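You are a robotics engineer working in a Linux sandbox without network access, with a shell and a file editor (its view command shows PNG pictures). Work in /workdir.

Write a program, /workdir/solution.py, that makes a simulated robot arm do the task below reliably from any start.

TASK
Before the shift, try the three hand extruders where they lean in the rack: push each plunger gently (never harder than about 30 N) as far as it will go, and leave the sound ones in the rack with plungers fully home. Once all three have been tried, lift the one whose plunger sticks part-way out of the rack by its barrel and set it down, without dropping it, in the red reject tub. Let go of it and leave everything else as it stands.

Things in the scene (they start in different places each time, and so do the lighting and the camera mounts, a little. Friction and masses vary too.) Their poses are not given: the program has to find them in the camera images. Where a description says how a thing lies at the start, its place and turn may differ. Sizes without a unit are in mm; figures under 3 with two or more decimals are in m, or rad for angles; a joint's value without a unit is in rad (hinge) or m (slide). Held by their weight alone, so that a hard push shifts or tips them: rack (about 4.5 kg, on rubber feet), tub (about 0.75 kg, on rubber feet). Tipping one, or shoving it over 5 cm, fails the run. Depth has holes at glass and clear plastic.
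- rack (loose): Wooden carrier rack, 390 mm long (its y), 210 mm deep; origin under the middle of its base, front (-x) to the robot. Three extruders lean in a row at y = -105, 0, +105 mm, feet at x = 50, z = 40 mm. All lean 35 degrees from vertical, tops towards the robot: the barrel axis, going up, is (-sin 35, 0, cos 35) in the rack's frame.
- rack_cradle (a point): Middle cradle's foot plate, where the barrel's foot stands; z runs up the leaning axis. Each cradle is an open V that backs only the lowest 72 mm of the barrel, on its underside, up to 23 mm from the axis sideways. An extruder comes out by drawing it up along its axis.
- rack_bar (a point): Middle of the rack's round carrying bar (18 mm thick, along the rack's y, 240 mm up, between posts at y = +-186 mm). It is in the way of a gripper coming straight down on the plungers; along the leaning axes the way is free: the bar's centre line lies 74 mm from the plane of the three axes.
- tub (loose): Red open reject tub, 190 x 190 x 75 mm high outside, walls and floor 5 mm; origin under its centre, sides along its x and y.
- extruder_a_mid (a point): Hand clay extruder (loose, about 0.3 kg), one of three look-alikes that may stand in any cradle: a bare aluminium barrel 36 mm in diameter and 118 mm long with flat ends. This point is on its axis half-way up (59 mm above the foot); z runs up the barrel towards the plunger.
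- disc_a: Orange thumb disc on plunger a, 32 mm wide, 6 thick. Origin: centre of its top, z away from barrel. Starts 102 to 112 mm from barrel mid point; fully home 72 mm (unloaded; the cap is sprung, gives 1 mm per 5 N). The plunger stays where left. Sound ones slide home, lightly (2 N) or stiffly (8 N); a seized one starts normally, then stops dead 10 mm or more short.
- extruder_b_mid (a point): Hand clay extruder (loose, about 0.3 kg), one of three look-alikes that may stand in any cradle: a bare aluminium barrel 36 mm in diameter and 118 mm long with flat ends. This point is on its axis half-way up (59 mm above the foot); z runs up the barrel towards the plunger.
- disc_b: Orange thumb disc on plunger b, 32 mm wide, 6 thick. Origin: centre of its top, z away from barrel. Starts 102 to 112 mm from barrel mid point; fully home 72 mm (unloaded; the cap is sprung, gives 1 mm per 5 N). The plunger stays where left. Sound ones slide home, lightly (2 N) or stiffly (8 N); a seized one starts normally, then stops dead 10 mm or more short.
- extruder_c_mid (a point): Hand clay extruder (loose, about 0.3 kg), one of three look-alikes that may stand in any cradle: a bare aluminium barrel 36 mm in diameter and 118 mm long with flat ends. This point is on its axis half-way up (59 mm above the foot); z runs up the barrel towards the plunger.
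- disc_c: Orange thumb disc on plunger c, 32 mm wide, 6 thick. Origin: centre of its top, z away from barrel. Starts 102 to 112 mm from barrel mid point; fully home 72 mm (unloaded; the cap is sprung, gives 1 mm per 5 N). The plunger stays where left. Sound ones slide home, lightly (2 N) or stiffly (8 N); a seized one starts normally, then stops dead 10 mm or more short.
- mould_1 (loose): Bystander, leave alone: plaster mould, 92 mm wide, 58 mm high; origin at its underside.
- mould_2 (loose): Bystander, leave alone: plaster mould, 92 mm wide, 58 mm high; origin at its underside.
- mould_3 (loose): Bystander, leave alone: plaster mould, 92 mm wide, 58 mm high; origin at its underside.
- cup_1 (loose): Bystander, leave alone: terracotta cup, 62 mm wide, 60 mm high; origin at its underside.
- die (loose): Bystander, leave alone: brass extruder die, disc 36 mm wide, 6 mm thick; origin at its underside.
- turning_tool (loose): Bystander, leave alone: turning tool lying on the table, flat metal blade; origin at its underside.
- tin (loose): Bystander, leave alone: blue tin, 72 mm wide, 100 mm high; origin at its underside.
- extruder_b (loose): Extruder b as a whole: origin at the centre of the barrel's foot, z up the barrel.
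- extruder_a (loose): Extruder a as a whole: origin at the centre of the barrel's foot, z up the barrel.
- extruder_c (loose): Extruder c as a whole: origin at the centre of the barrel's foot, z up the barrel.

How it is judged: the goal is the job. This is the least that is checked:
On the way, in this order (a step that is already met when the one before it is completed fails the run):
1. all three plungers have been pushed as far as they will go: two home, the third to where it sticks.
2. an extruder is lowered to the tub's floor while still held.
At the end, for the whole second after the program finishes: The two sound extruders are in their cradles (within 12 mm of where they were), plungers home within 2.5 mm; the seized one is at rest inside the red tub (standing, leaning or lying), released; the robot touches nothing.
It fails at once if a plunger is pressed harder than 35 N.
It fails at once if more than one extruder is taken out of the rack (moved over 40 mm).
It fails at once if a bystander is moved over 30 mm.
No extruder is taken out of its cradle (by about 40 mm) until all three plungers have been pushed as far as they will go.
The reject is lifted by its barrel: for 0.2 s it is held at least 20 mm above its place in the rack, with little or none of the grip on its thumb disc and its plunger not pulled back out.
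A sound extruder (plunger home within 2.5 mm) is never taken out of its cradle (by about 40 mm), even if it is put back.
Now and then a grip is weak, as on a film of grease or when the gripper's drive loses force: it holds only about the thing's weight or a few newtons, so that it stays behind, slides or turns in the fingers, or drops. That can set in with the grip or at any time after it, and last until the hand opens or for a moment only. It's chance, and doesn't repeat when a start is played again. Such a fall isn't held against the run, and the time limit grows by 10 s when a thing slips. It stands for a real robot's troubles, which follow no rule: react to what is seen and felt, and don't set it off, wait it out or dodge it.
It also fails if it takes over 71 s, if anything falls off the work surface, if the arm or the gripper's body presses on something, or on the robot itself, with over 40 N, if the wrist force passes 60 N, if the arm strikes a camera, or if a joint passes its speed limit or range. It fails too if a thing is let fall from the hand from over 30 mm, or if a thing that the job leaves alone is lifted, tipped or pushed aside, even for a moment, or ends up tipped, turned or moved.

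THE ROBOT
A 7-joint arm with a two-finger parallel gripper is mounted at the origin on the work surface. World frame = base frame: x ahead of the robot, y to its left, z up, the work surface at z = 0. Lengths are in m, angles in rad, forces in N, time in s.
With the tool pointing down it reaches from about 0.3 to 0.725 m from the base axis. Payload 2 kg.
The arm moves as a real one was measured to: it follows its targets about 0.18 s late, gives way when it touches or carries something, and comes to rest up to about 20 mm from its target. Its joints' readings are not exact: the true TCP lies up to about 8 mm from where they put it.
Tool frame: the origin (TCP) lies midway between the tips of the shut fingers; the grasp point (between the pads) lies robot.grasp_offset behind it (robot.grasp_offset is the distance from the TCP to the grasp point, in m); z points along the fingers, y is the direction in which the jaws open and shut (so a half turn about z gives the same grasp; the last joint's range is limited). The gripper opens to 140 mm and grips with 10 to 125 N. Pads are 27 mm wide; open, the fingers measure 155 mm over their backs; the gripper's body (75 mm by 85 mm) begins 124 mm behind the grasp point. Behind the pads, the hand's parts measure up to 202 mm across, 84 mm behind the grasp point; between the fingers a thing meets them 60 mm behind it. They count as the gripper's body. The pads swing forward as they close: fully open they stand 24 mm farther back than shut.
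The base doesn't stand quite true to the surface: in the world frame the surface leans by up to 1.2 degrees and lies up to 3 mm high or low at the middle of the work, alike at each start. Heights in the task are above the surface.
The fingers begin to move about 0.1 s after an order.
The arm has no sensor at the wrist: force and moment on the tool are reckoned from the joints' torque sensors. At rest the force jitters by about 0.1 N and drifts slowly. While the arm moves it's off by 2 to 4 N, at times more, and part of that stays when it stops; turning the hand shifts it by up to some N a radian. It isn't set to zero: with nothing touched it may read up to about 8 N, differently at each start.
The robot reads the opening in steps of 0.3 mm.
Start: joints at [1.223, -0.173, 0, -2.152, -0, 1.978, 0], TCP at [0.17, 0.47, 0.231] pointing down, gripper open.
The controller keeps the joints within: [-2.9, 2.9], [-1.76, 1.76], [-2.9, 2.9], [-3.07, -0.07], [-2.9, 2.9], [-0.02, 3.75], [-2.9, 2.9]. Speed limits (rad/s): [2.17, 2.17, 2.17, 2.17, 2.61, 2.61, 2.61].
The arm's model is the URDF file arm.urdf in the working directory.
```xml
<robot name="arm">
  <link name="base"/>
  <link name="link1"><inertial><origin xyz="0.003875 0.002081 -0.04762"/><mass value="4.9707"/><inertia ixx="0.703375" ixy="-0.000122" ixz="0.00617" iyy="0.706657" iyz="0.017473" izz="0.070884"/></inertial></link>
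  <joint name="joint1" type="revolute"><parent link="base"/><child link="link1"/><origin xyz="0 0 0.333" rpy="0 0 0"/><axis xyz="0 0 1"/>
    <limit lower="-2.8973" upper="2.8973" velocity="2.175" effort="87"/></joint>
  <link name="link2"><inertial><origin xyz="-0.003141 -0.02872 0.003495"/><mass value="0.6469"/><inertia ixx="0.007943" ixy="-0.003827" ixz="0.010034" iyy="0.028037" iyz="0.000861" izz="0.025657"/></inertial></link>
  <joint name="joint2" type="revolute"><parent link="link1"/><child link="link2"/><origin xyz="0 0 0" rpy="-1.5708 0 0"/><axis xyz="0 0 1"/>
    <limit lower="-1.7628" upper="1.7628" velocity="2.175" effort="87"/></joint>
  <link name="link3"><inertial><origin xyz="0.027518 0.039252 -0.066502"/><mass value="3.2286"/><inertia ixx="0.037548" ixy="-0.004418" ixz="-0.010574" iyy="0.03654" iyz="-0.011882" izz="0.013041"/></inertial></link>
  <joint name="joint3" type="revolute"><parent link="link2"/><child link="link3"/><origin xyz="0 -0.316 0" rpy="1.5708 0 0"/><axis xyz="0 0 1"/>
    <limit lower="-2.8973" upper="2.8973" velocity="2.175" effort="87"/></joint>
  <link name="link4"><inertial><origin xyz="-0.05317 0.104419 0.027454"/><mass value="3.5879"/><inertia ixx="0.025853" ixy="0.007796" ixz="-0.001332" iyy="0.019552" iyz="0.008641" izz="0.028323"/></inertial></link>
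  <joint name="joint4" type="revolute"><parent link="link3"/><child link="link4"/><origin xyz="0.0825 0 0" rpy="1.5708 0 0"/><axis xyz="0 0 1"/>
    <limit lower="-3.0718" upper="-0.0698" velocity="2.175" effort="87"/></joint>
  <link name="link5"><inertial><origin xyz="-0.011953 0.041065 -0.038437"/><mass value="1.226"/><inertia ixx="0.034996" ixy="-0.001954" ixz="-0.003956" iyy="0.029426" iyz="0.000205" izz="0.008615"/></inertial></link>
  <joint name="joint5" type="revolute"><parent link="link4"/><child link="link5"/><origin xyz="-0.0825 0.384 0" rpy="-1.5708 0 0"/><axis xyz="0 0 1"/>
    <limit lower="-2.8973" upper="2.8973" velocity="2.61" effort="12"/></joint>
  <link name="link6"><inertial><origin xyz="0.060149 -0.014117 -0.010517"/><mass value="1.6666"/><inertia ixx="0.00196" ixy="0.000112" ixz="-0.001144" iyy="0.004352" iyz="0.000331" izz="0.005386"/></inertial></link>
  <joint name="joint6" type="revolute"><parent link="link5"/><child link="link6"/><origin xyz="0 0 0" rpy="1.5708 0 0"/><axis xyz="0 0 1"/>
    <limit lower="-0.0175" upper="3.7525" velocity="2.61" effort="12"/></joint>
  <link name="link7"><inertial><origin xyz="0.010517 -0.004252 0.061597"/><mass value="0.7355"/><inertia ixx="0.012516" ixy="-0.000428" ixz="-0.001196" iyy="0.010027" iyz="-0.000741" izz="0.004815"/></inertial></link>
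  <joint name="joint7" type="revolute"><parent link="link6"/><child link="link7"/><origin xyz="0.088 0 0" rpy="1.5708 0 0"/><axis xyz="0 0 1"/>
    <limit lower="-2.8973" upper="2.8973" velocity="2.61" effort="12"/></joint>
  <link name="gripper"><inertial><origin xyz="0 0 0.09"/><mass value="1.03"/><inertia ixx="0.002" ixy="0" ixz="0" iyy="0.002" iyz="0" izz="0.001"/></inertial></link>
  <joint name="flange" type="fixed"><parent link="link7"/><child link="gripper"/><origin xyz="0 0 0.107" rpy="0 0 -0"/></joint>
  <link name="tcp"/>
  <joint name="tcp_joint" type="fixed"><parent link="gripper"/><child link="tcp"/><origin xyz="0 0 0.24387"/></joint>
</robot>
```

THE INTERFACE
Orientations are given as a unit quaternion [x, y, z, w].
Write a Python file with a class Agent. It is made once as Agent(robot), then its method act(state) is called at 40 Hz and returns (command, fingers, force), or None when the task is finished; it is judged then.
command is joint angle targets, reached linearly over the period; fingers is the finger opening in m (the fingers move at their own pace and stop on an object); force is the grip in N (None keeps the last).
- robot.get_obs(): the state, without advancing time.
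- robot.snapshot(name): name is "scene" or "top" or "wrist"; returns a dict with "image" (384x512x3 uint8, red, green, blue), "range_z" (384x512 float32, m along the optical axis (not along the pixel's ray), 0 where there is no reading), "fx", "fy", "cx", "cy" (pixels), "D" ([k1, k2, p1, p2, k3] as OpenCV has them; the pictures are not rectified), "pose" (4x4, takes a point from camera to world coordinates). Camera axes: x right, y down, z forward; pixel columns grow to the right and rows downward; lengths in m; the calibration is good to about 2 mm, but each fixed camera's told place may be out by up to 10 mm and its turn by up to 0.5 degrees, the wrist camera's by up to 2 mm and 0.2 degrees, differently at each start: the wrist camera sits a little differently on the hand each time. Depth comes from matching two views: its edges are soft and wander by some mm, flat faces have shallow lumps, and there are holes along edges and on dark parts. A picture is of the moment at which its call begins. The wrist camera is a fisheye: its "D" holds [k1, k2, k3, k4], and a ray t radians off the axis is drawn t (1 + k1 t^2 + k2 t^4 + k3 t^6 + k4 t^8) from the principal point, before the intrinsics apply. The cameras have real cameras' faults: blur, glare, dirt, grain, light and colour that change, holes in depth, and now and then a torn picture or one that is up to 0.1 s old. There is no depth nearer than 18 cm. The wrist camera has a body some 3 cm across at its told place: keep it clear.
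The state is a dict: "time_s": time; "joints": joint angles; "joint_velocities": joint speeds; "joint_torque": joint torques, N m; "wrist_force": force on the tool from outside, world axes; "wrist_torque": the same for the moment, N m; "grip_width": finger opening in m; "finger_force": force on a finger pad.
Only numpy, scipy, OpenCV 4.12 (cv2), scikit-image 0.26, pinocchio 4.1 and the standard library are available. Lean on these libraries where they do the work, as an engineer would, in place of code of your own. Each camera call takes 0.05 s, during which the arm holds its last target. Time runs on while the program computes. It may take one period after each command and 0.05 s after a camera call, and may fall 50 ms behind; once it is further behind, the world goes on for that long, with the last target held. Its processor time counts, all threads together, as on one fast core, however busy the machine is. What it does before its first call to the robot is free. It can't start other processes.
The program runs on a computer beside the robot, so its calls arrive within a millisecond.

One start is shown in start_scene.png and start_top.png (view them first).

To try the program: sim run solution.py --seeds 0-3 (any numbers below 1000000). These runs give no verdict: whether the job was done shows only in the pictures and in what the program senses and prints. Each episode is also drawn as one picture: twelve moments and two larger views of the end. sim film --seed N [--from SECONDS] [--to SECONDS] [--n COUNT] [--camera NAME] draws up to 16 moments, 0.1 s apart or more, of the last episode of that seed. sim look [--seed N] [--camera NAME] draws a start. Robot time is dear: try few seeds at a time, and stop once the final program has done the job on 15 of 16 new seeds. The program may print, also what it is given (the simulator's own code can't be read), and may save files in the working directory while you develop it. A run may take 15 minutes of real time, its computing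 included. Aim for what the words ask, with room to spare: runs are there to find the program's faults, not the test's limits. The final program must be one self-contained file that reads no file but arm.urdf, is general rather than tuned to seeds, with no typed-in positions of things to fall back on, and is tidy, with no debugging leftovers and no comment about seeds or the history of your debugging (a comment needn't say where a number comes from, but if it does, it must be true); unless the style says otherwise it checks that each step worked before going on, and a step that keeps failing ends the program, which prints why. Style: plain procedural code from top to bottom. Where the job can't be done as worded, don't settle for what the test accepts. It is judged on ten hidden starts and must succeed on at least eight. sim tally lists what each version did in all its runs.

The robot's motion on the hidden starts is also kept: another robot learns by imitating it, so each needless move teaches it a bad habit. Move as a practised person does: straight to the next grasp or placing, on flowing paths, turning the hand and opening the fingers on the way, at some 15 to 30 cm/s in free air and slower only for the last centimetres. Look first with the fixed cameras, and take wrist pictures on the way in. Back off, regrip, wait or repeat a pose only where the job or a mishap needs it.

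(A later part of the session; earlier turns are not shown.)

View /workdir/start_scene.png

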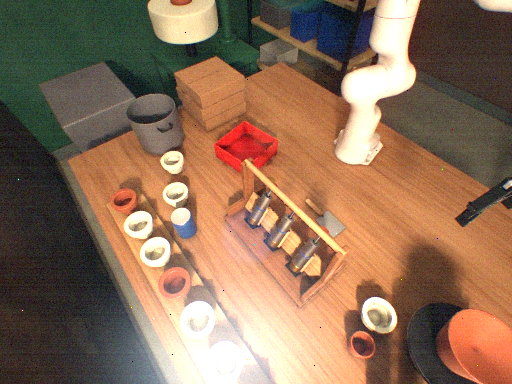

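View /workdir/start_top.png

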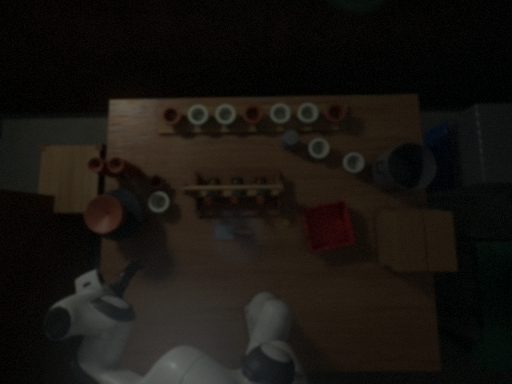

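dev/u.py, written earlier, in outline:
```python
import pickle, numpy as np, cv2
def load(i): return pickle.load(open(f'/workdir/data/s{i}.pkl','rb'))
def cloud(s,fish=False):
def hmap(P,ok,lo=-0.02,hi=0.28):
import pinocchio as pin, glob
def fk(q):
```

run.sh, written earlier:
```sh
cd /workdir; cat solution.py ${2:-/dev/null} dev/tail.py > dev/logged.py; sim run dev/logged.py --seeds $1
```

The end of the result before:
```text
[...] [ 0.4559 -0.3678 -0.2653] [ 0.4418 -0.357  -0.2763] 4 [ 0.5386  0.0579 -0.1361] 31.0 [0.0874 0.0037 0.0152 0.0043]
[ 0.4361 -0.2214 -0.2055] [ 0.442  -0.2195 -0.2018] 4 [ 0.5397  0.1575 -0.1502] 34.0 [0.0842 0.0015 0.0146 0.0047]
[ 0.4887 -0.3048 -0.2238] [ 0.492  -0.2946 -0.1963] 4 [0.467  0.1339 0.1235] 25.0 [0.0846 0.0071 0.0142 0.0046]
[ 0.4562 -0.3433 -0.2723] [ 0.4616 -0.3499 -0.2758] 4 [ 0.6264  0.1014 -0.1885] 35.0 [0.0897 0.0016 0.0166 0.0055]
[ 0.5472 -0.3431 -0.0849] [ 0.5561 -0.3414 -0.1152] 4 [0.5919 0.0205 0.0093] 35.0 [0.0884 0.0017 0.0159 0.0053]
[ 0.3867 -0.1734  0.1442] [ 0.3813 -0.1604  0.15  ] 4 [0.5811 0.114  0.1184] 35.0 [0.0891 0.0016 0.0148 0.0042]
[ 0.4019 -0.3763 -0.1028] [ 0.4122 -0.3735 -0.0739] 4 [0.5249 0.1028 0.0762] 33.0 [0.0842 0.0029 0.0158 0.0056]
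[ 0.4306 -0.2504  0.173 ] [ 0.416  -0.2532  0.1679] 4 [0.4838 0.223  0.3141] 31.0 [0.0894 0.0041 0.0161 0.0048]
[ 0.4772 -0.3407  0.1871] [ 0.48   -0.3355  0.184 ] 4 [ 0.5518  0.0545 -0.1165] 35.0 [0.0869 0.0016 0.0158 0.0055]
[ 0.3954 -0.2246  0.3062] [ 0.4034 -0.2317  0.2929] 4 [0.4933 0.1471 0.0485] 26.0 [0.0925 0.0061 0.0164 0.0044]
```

```bash
cd /workdir; cat > dev/pl.py <<'E'
import sys
from u import *
log,pics=pickle.load(open(f'/workdir/data/r_{sys.argv[1]}.pkl','rb'))
if len(sys.argv)>3: log=[l for l in log if float(sys.argv[2])<=l['st']['time_s']<=float(sys.argv[3])]
t=np.array([l['st']['time_s'] for l in log])
pm=np.array([fk(l['st']['joints'])[0] for l in log]); pl=np.array([fk(l['late'])[0] for l in log])
pu=next((l['push'] for l in pickle.load(open(f'/workdir/data/r_{sys.argv[1]}.pkl','rb'))[0] if l['push'].any()))
a=-pu/np.linalg.norm(pu); y=np.cross(a,[0,0,1.]); y/=np.linalg.norm(y); y*=np.sign(y[1]); B=np.c_[np.cross(y,a),y,a]
Fw=np.array([l['st']['wrist_force'] for l in log])
re=np.array([pin.log3(fk(l['st']['joints'])[1]@fk(l['late'])[1].T) for l in log])
plot(t,[('pos n,y,a mm',(pm-pm[len(pm)//3])@B*1e3),('err n,y,a mm',(pm-pl)@B*1e3),('rot err deg',np.degrees(re@B)),('F n,y,a; push',np.c_[Fw@B,[np.linalg.norm(l['push']) for l in log]]),
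 ('speed',np.linalg.norm(np.gradient(pm,t,axis=0),axis=1)),('width mm, finger N',[[l['st']['grip_width']*1e3,l['st']['finger_force']] for l in log]),('trim',[l['trim'] for l in log])],'/workdir/pics/a.png',W=1800)
print('max cpu',sorted([round(l['cpu'],3) for l in log])[-5:], 'min q4',min(l['st']['joints'][3] for l in log))
E
bash dev/run.sh 0
```

```text
seed 0: ran (20.25 s)
  peaks (forces smoothed over 0.04 s; joint_speed as a share of its limit): {'wrist_N': 29.44, 'joint_speed': 0.59}
  printed:
    discs [[-5.1, -0.0, 164.6], [-4.3, 0.9, 162.3], [-3.9, 2.9, 166.8]] tilt 34.59214659845533
    ends [121.3 121.1 132.5] travel [43.4 41.2 34.3]
    set down [0.00301262 0.00061135 0.07412378]
    log 24832
seed 0 drawn, picture: /workdir/pics/film_15_0.png
1 run
```

```bash
cd /workdir/dev; python pl.py 24832; cat > pw.py <<'E'
import sys
from u import *
log,pics=pickle.load(open(f'/workdir/data/r_{sys.argv[1]}.pkl','rb'))
idx=[int(x) for x in sys.argv[2].split(',')] if len(sys.argv)>2 else range(2,len(pics))
T=[]
for k in idx:
    n,st,s=pics[k]; z=s['range_z']; lo,hi=(0.18,0.5) if n=='wrist' else (0.6,1.4)
    im=cv2.applyColorMap((np.clip((z-lo)/(hi-lo),0,1)*255).astype(np.uint8),cv2.COLORMAP_TURBO); im[z==0]=0
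    x=np.hstack([s['image'][...,::-1],im]); x=cv2.resize(x,None,fx=0.66,fy=0.66,interpolation=cv2.INTER_AREA) if len(idx)>8 else x.copy()
    cv2.putText(x,f"{k} {n} {st['time_s']:.2f}",(5,15),0,0.5,(0,255,255)); T.append(x)
c=3 if len(idx)>8 else 2
while len(T)%c: T.append(T[0]*0)
cv2.imwrite('/workdir/pics/b.png',np.vstack([np.hstack(T[i:i+c]) for i in range(0,len(T),c)]))
E
python pw.py 24832
```

View /workdir/pics/a.png

View /workdir/pics/b.png

View /workdir/pics/film_15_0.png

```text
max cpu [0.011, 0.013, 0.014, 0.019, 0.132] min q4 -2.820854754413099
```

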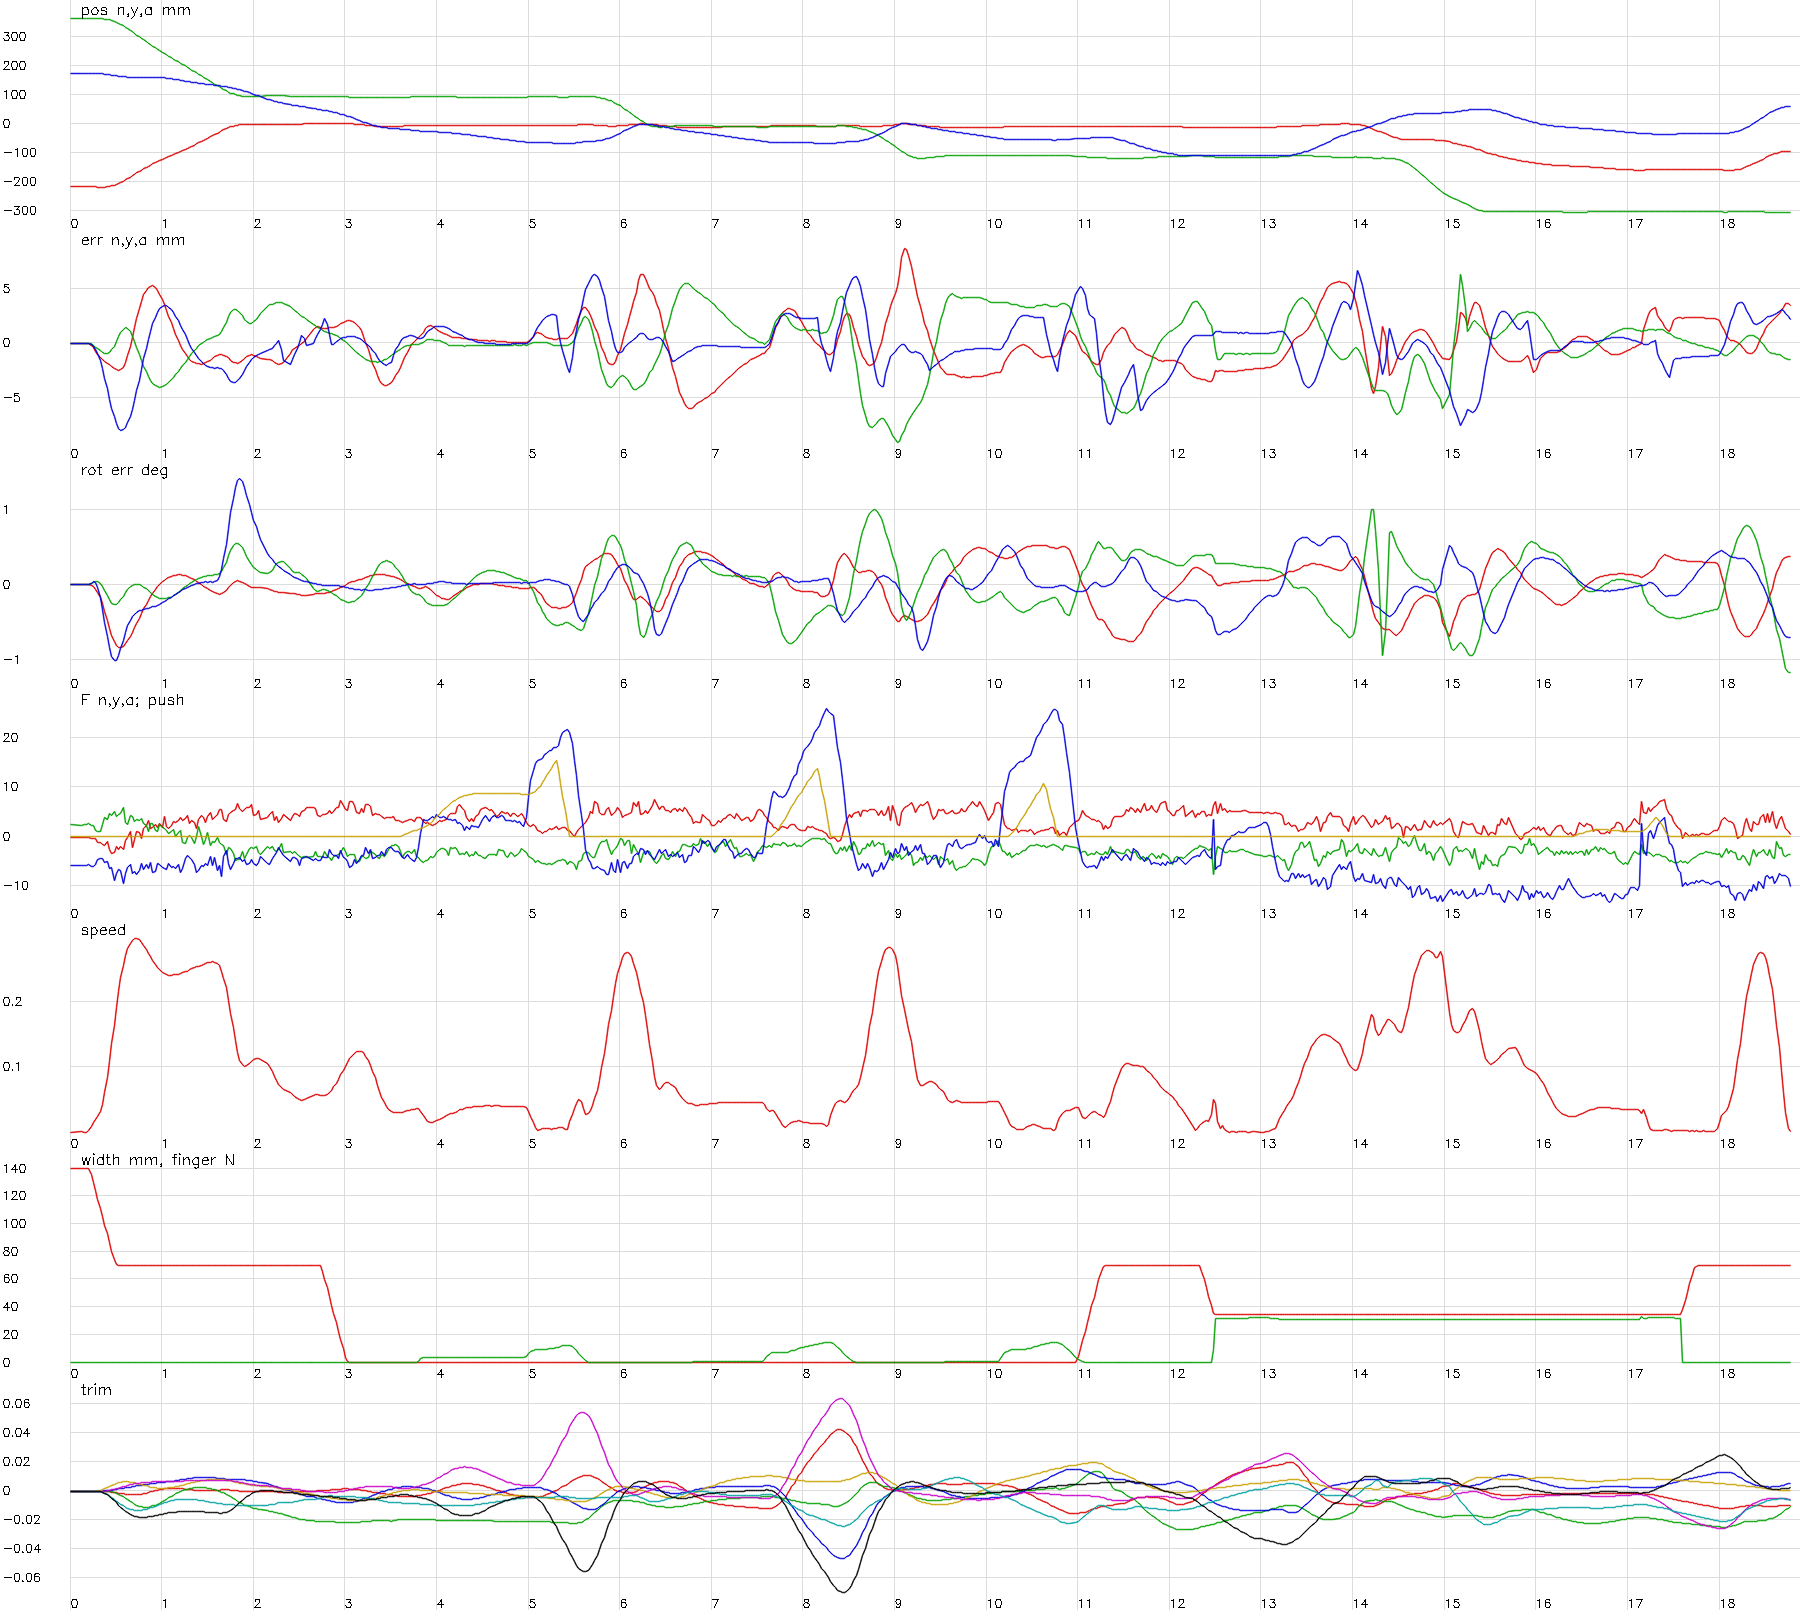

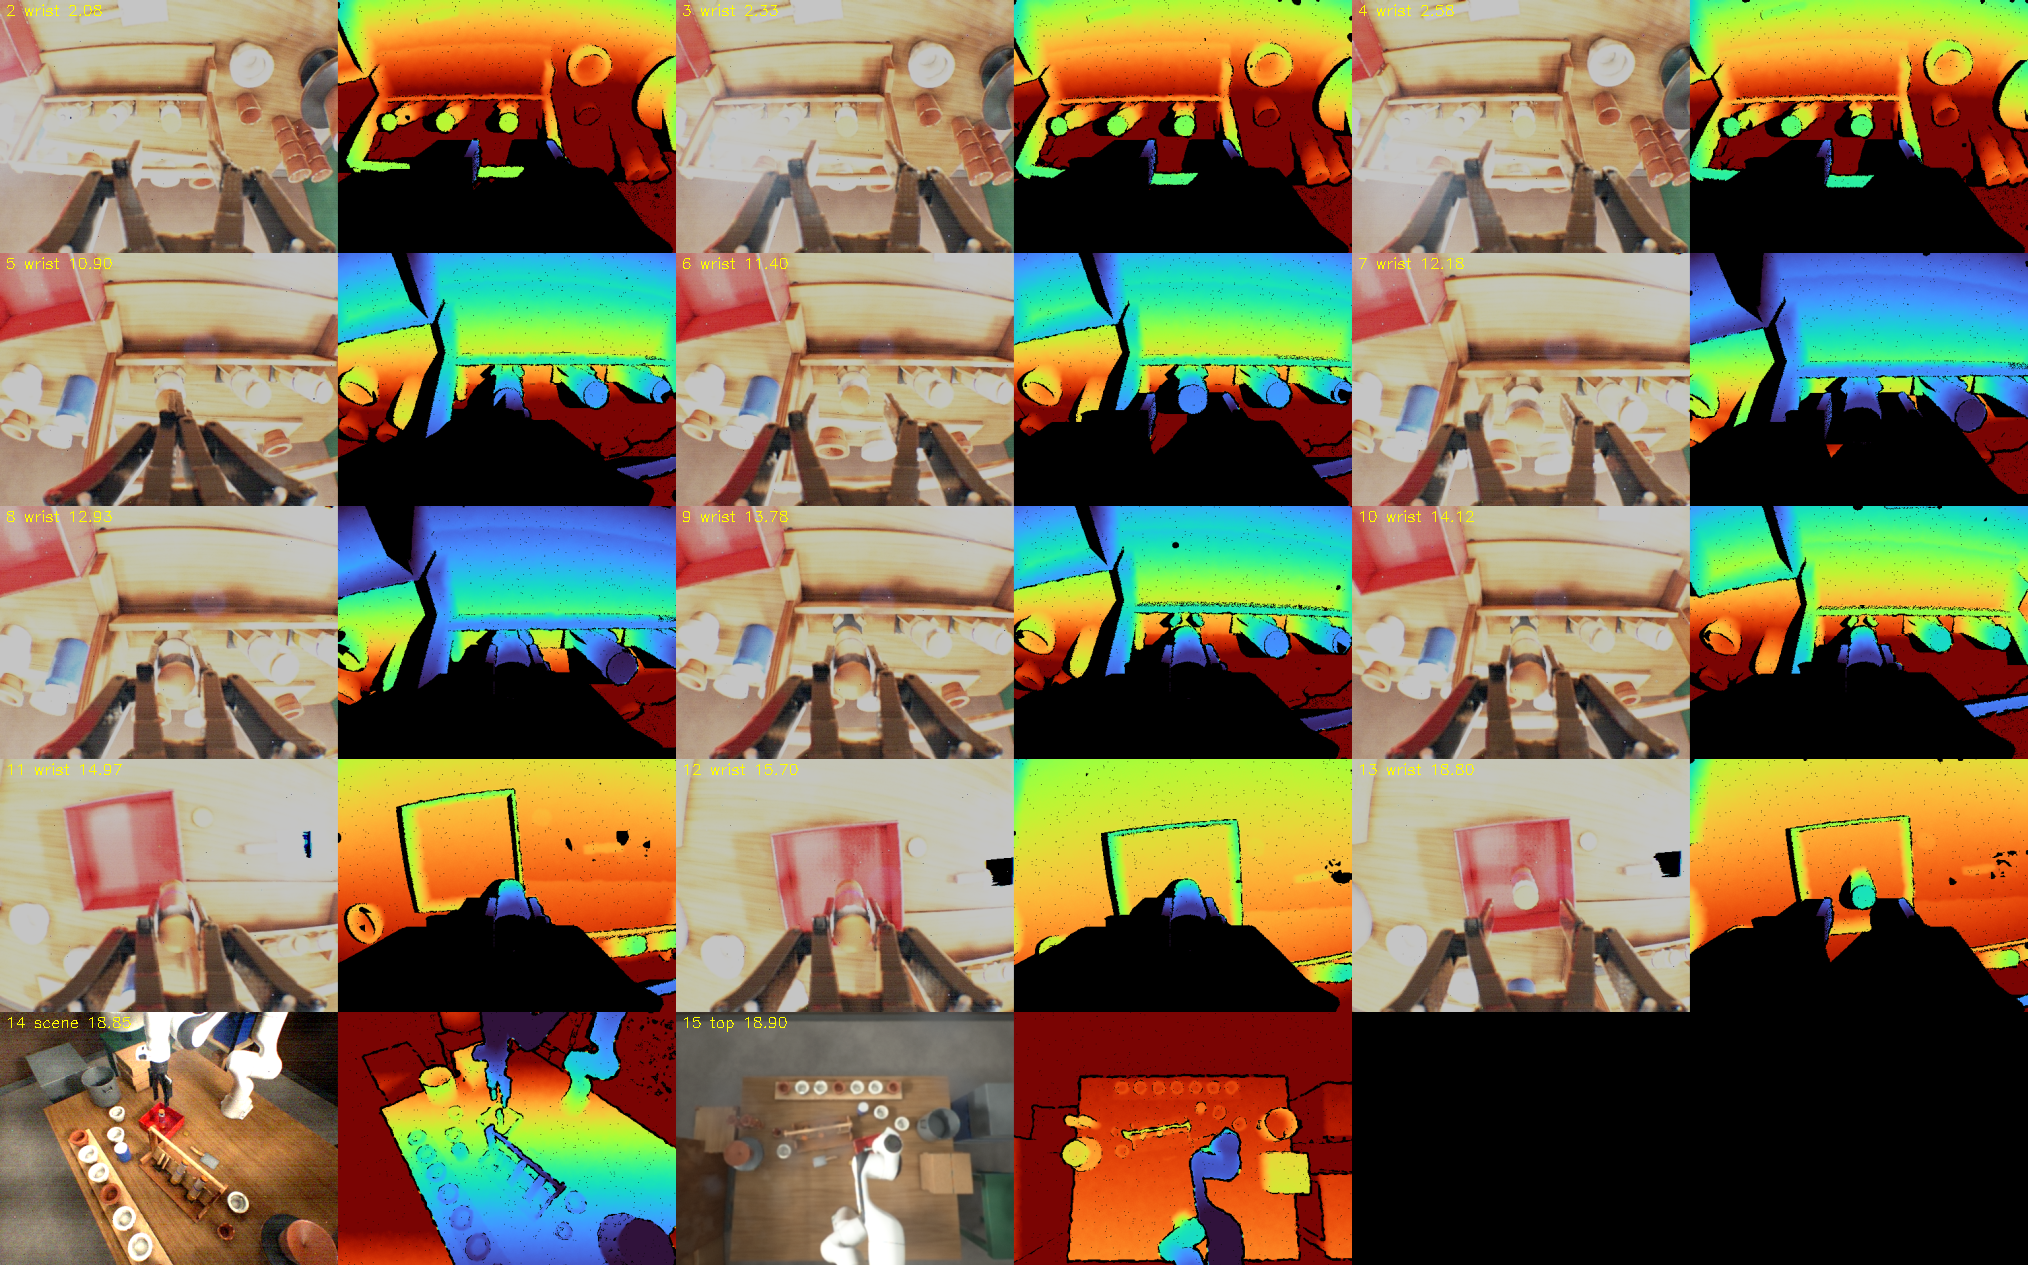

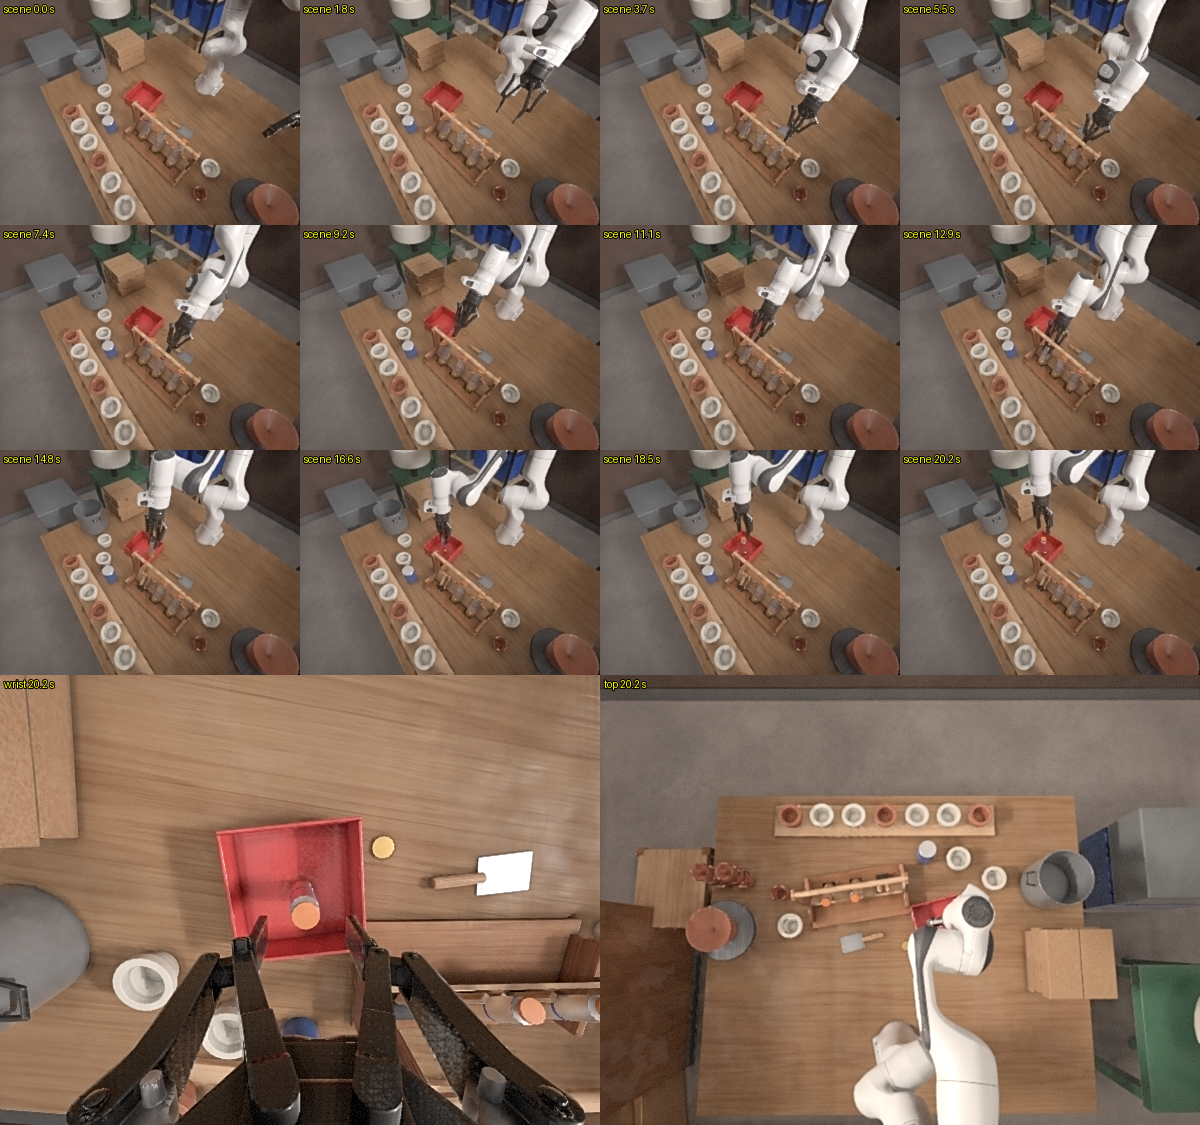

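```bash
cd /workdir/dev; cat > ph.py <<'E'
import sys
from u import *
log,pics=pickle.load(open(f'/workdir/data/r_{sys.argv[1]}.pkl','rb'))
T=[]
for k in [int(x) for x in sys.argv[2].split(',')]:
    n,st,s=pics[k]; P,ok=cloud(s); p,R=fk(st['joints']); L=(P[ok]-p)@R*1e3
    L=L[(abs(L[:,0])<90)&(abs(L[:,1])<40)&(L[:,2]<130)]
    im=np.full((600,360+160,3),255,np.uint8)
    for x,y,z in L:
        c=(0,0,200) if abs(y)<8 else (200,150,150)
        cv2.circle(im,(int(180+2*x),int(200+2*z)),0,c); cv2.circle(im,(int(440+2*y),int(200+2*z)),0,(0,0,0))
        if 10<z<70: cv2.circle(im,(int(180+2*x),int(520+2*y)),0,(0,120,0))
    for z in range(-50,131,50): cv2.line(im,(0,200+2*z),(520,200+2*z),(200,200,200))
    cv2.line(im,(180,0),(180,600),(200,200,200)); cv2.line(im,(440,0),(440,600),(200,200,200)); cv2.putText(im,f"{k} {st['time_s']:.2f} w={st['grip_width']*1e3:.1f}",(5,15),0,0.5,(0,0,0))
    T.append(im)
while len(T)%3: T.append(T[0]*0)
cv2.imwrite('/workdir/pics/b.png',np.vstack([np.hstack(T[i:i+3]) for i in range(0,len(T),3)]))
E
python ph.py 24832 7,8,9,10,11,12
```

View /workdir/pics/b.png

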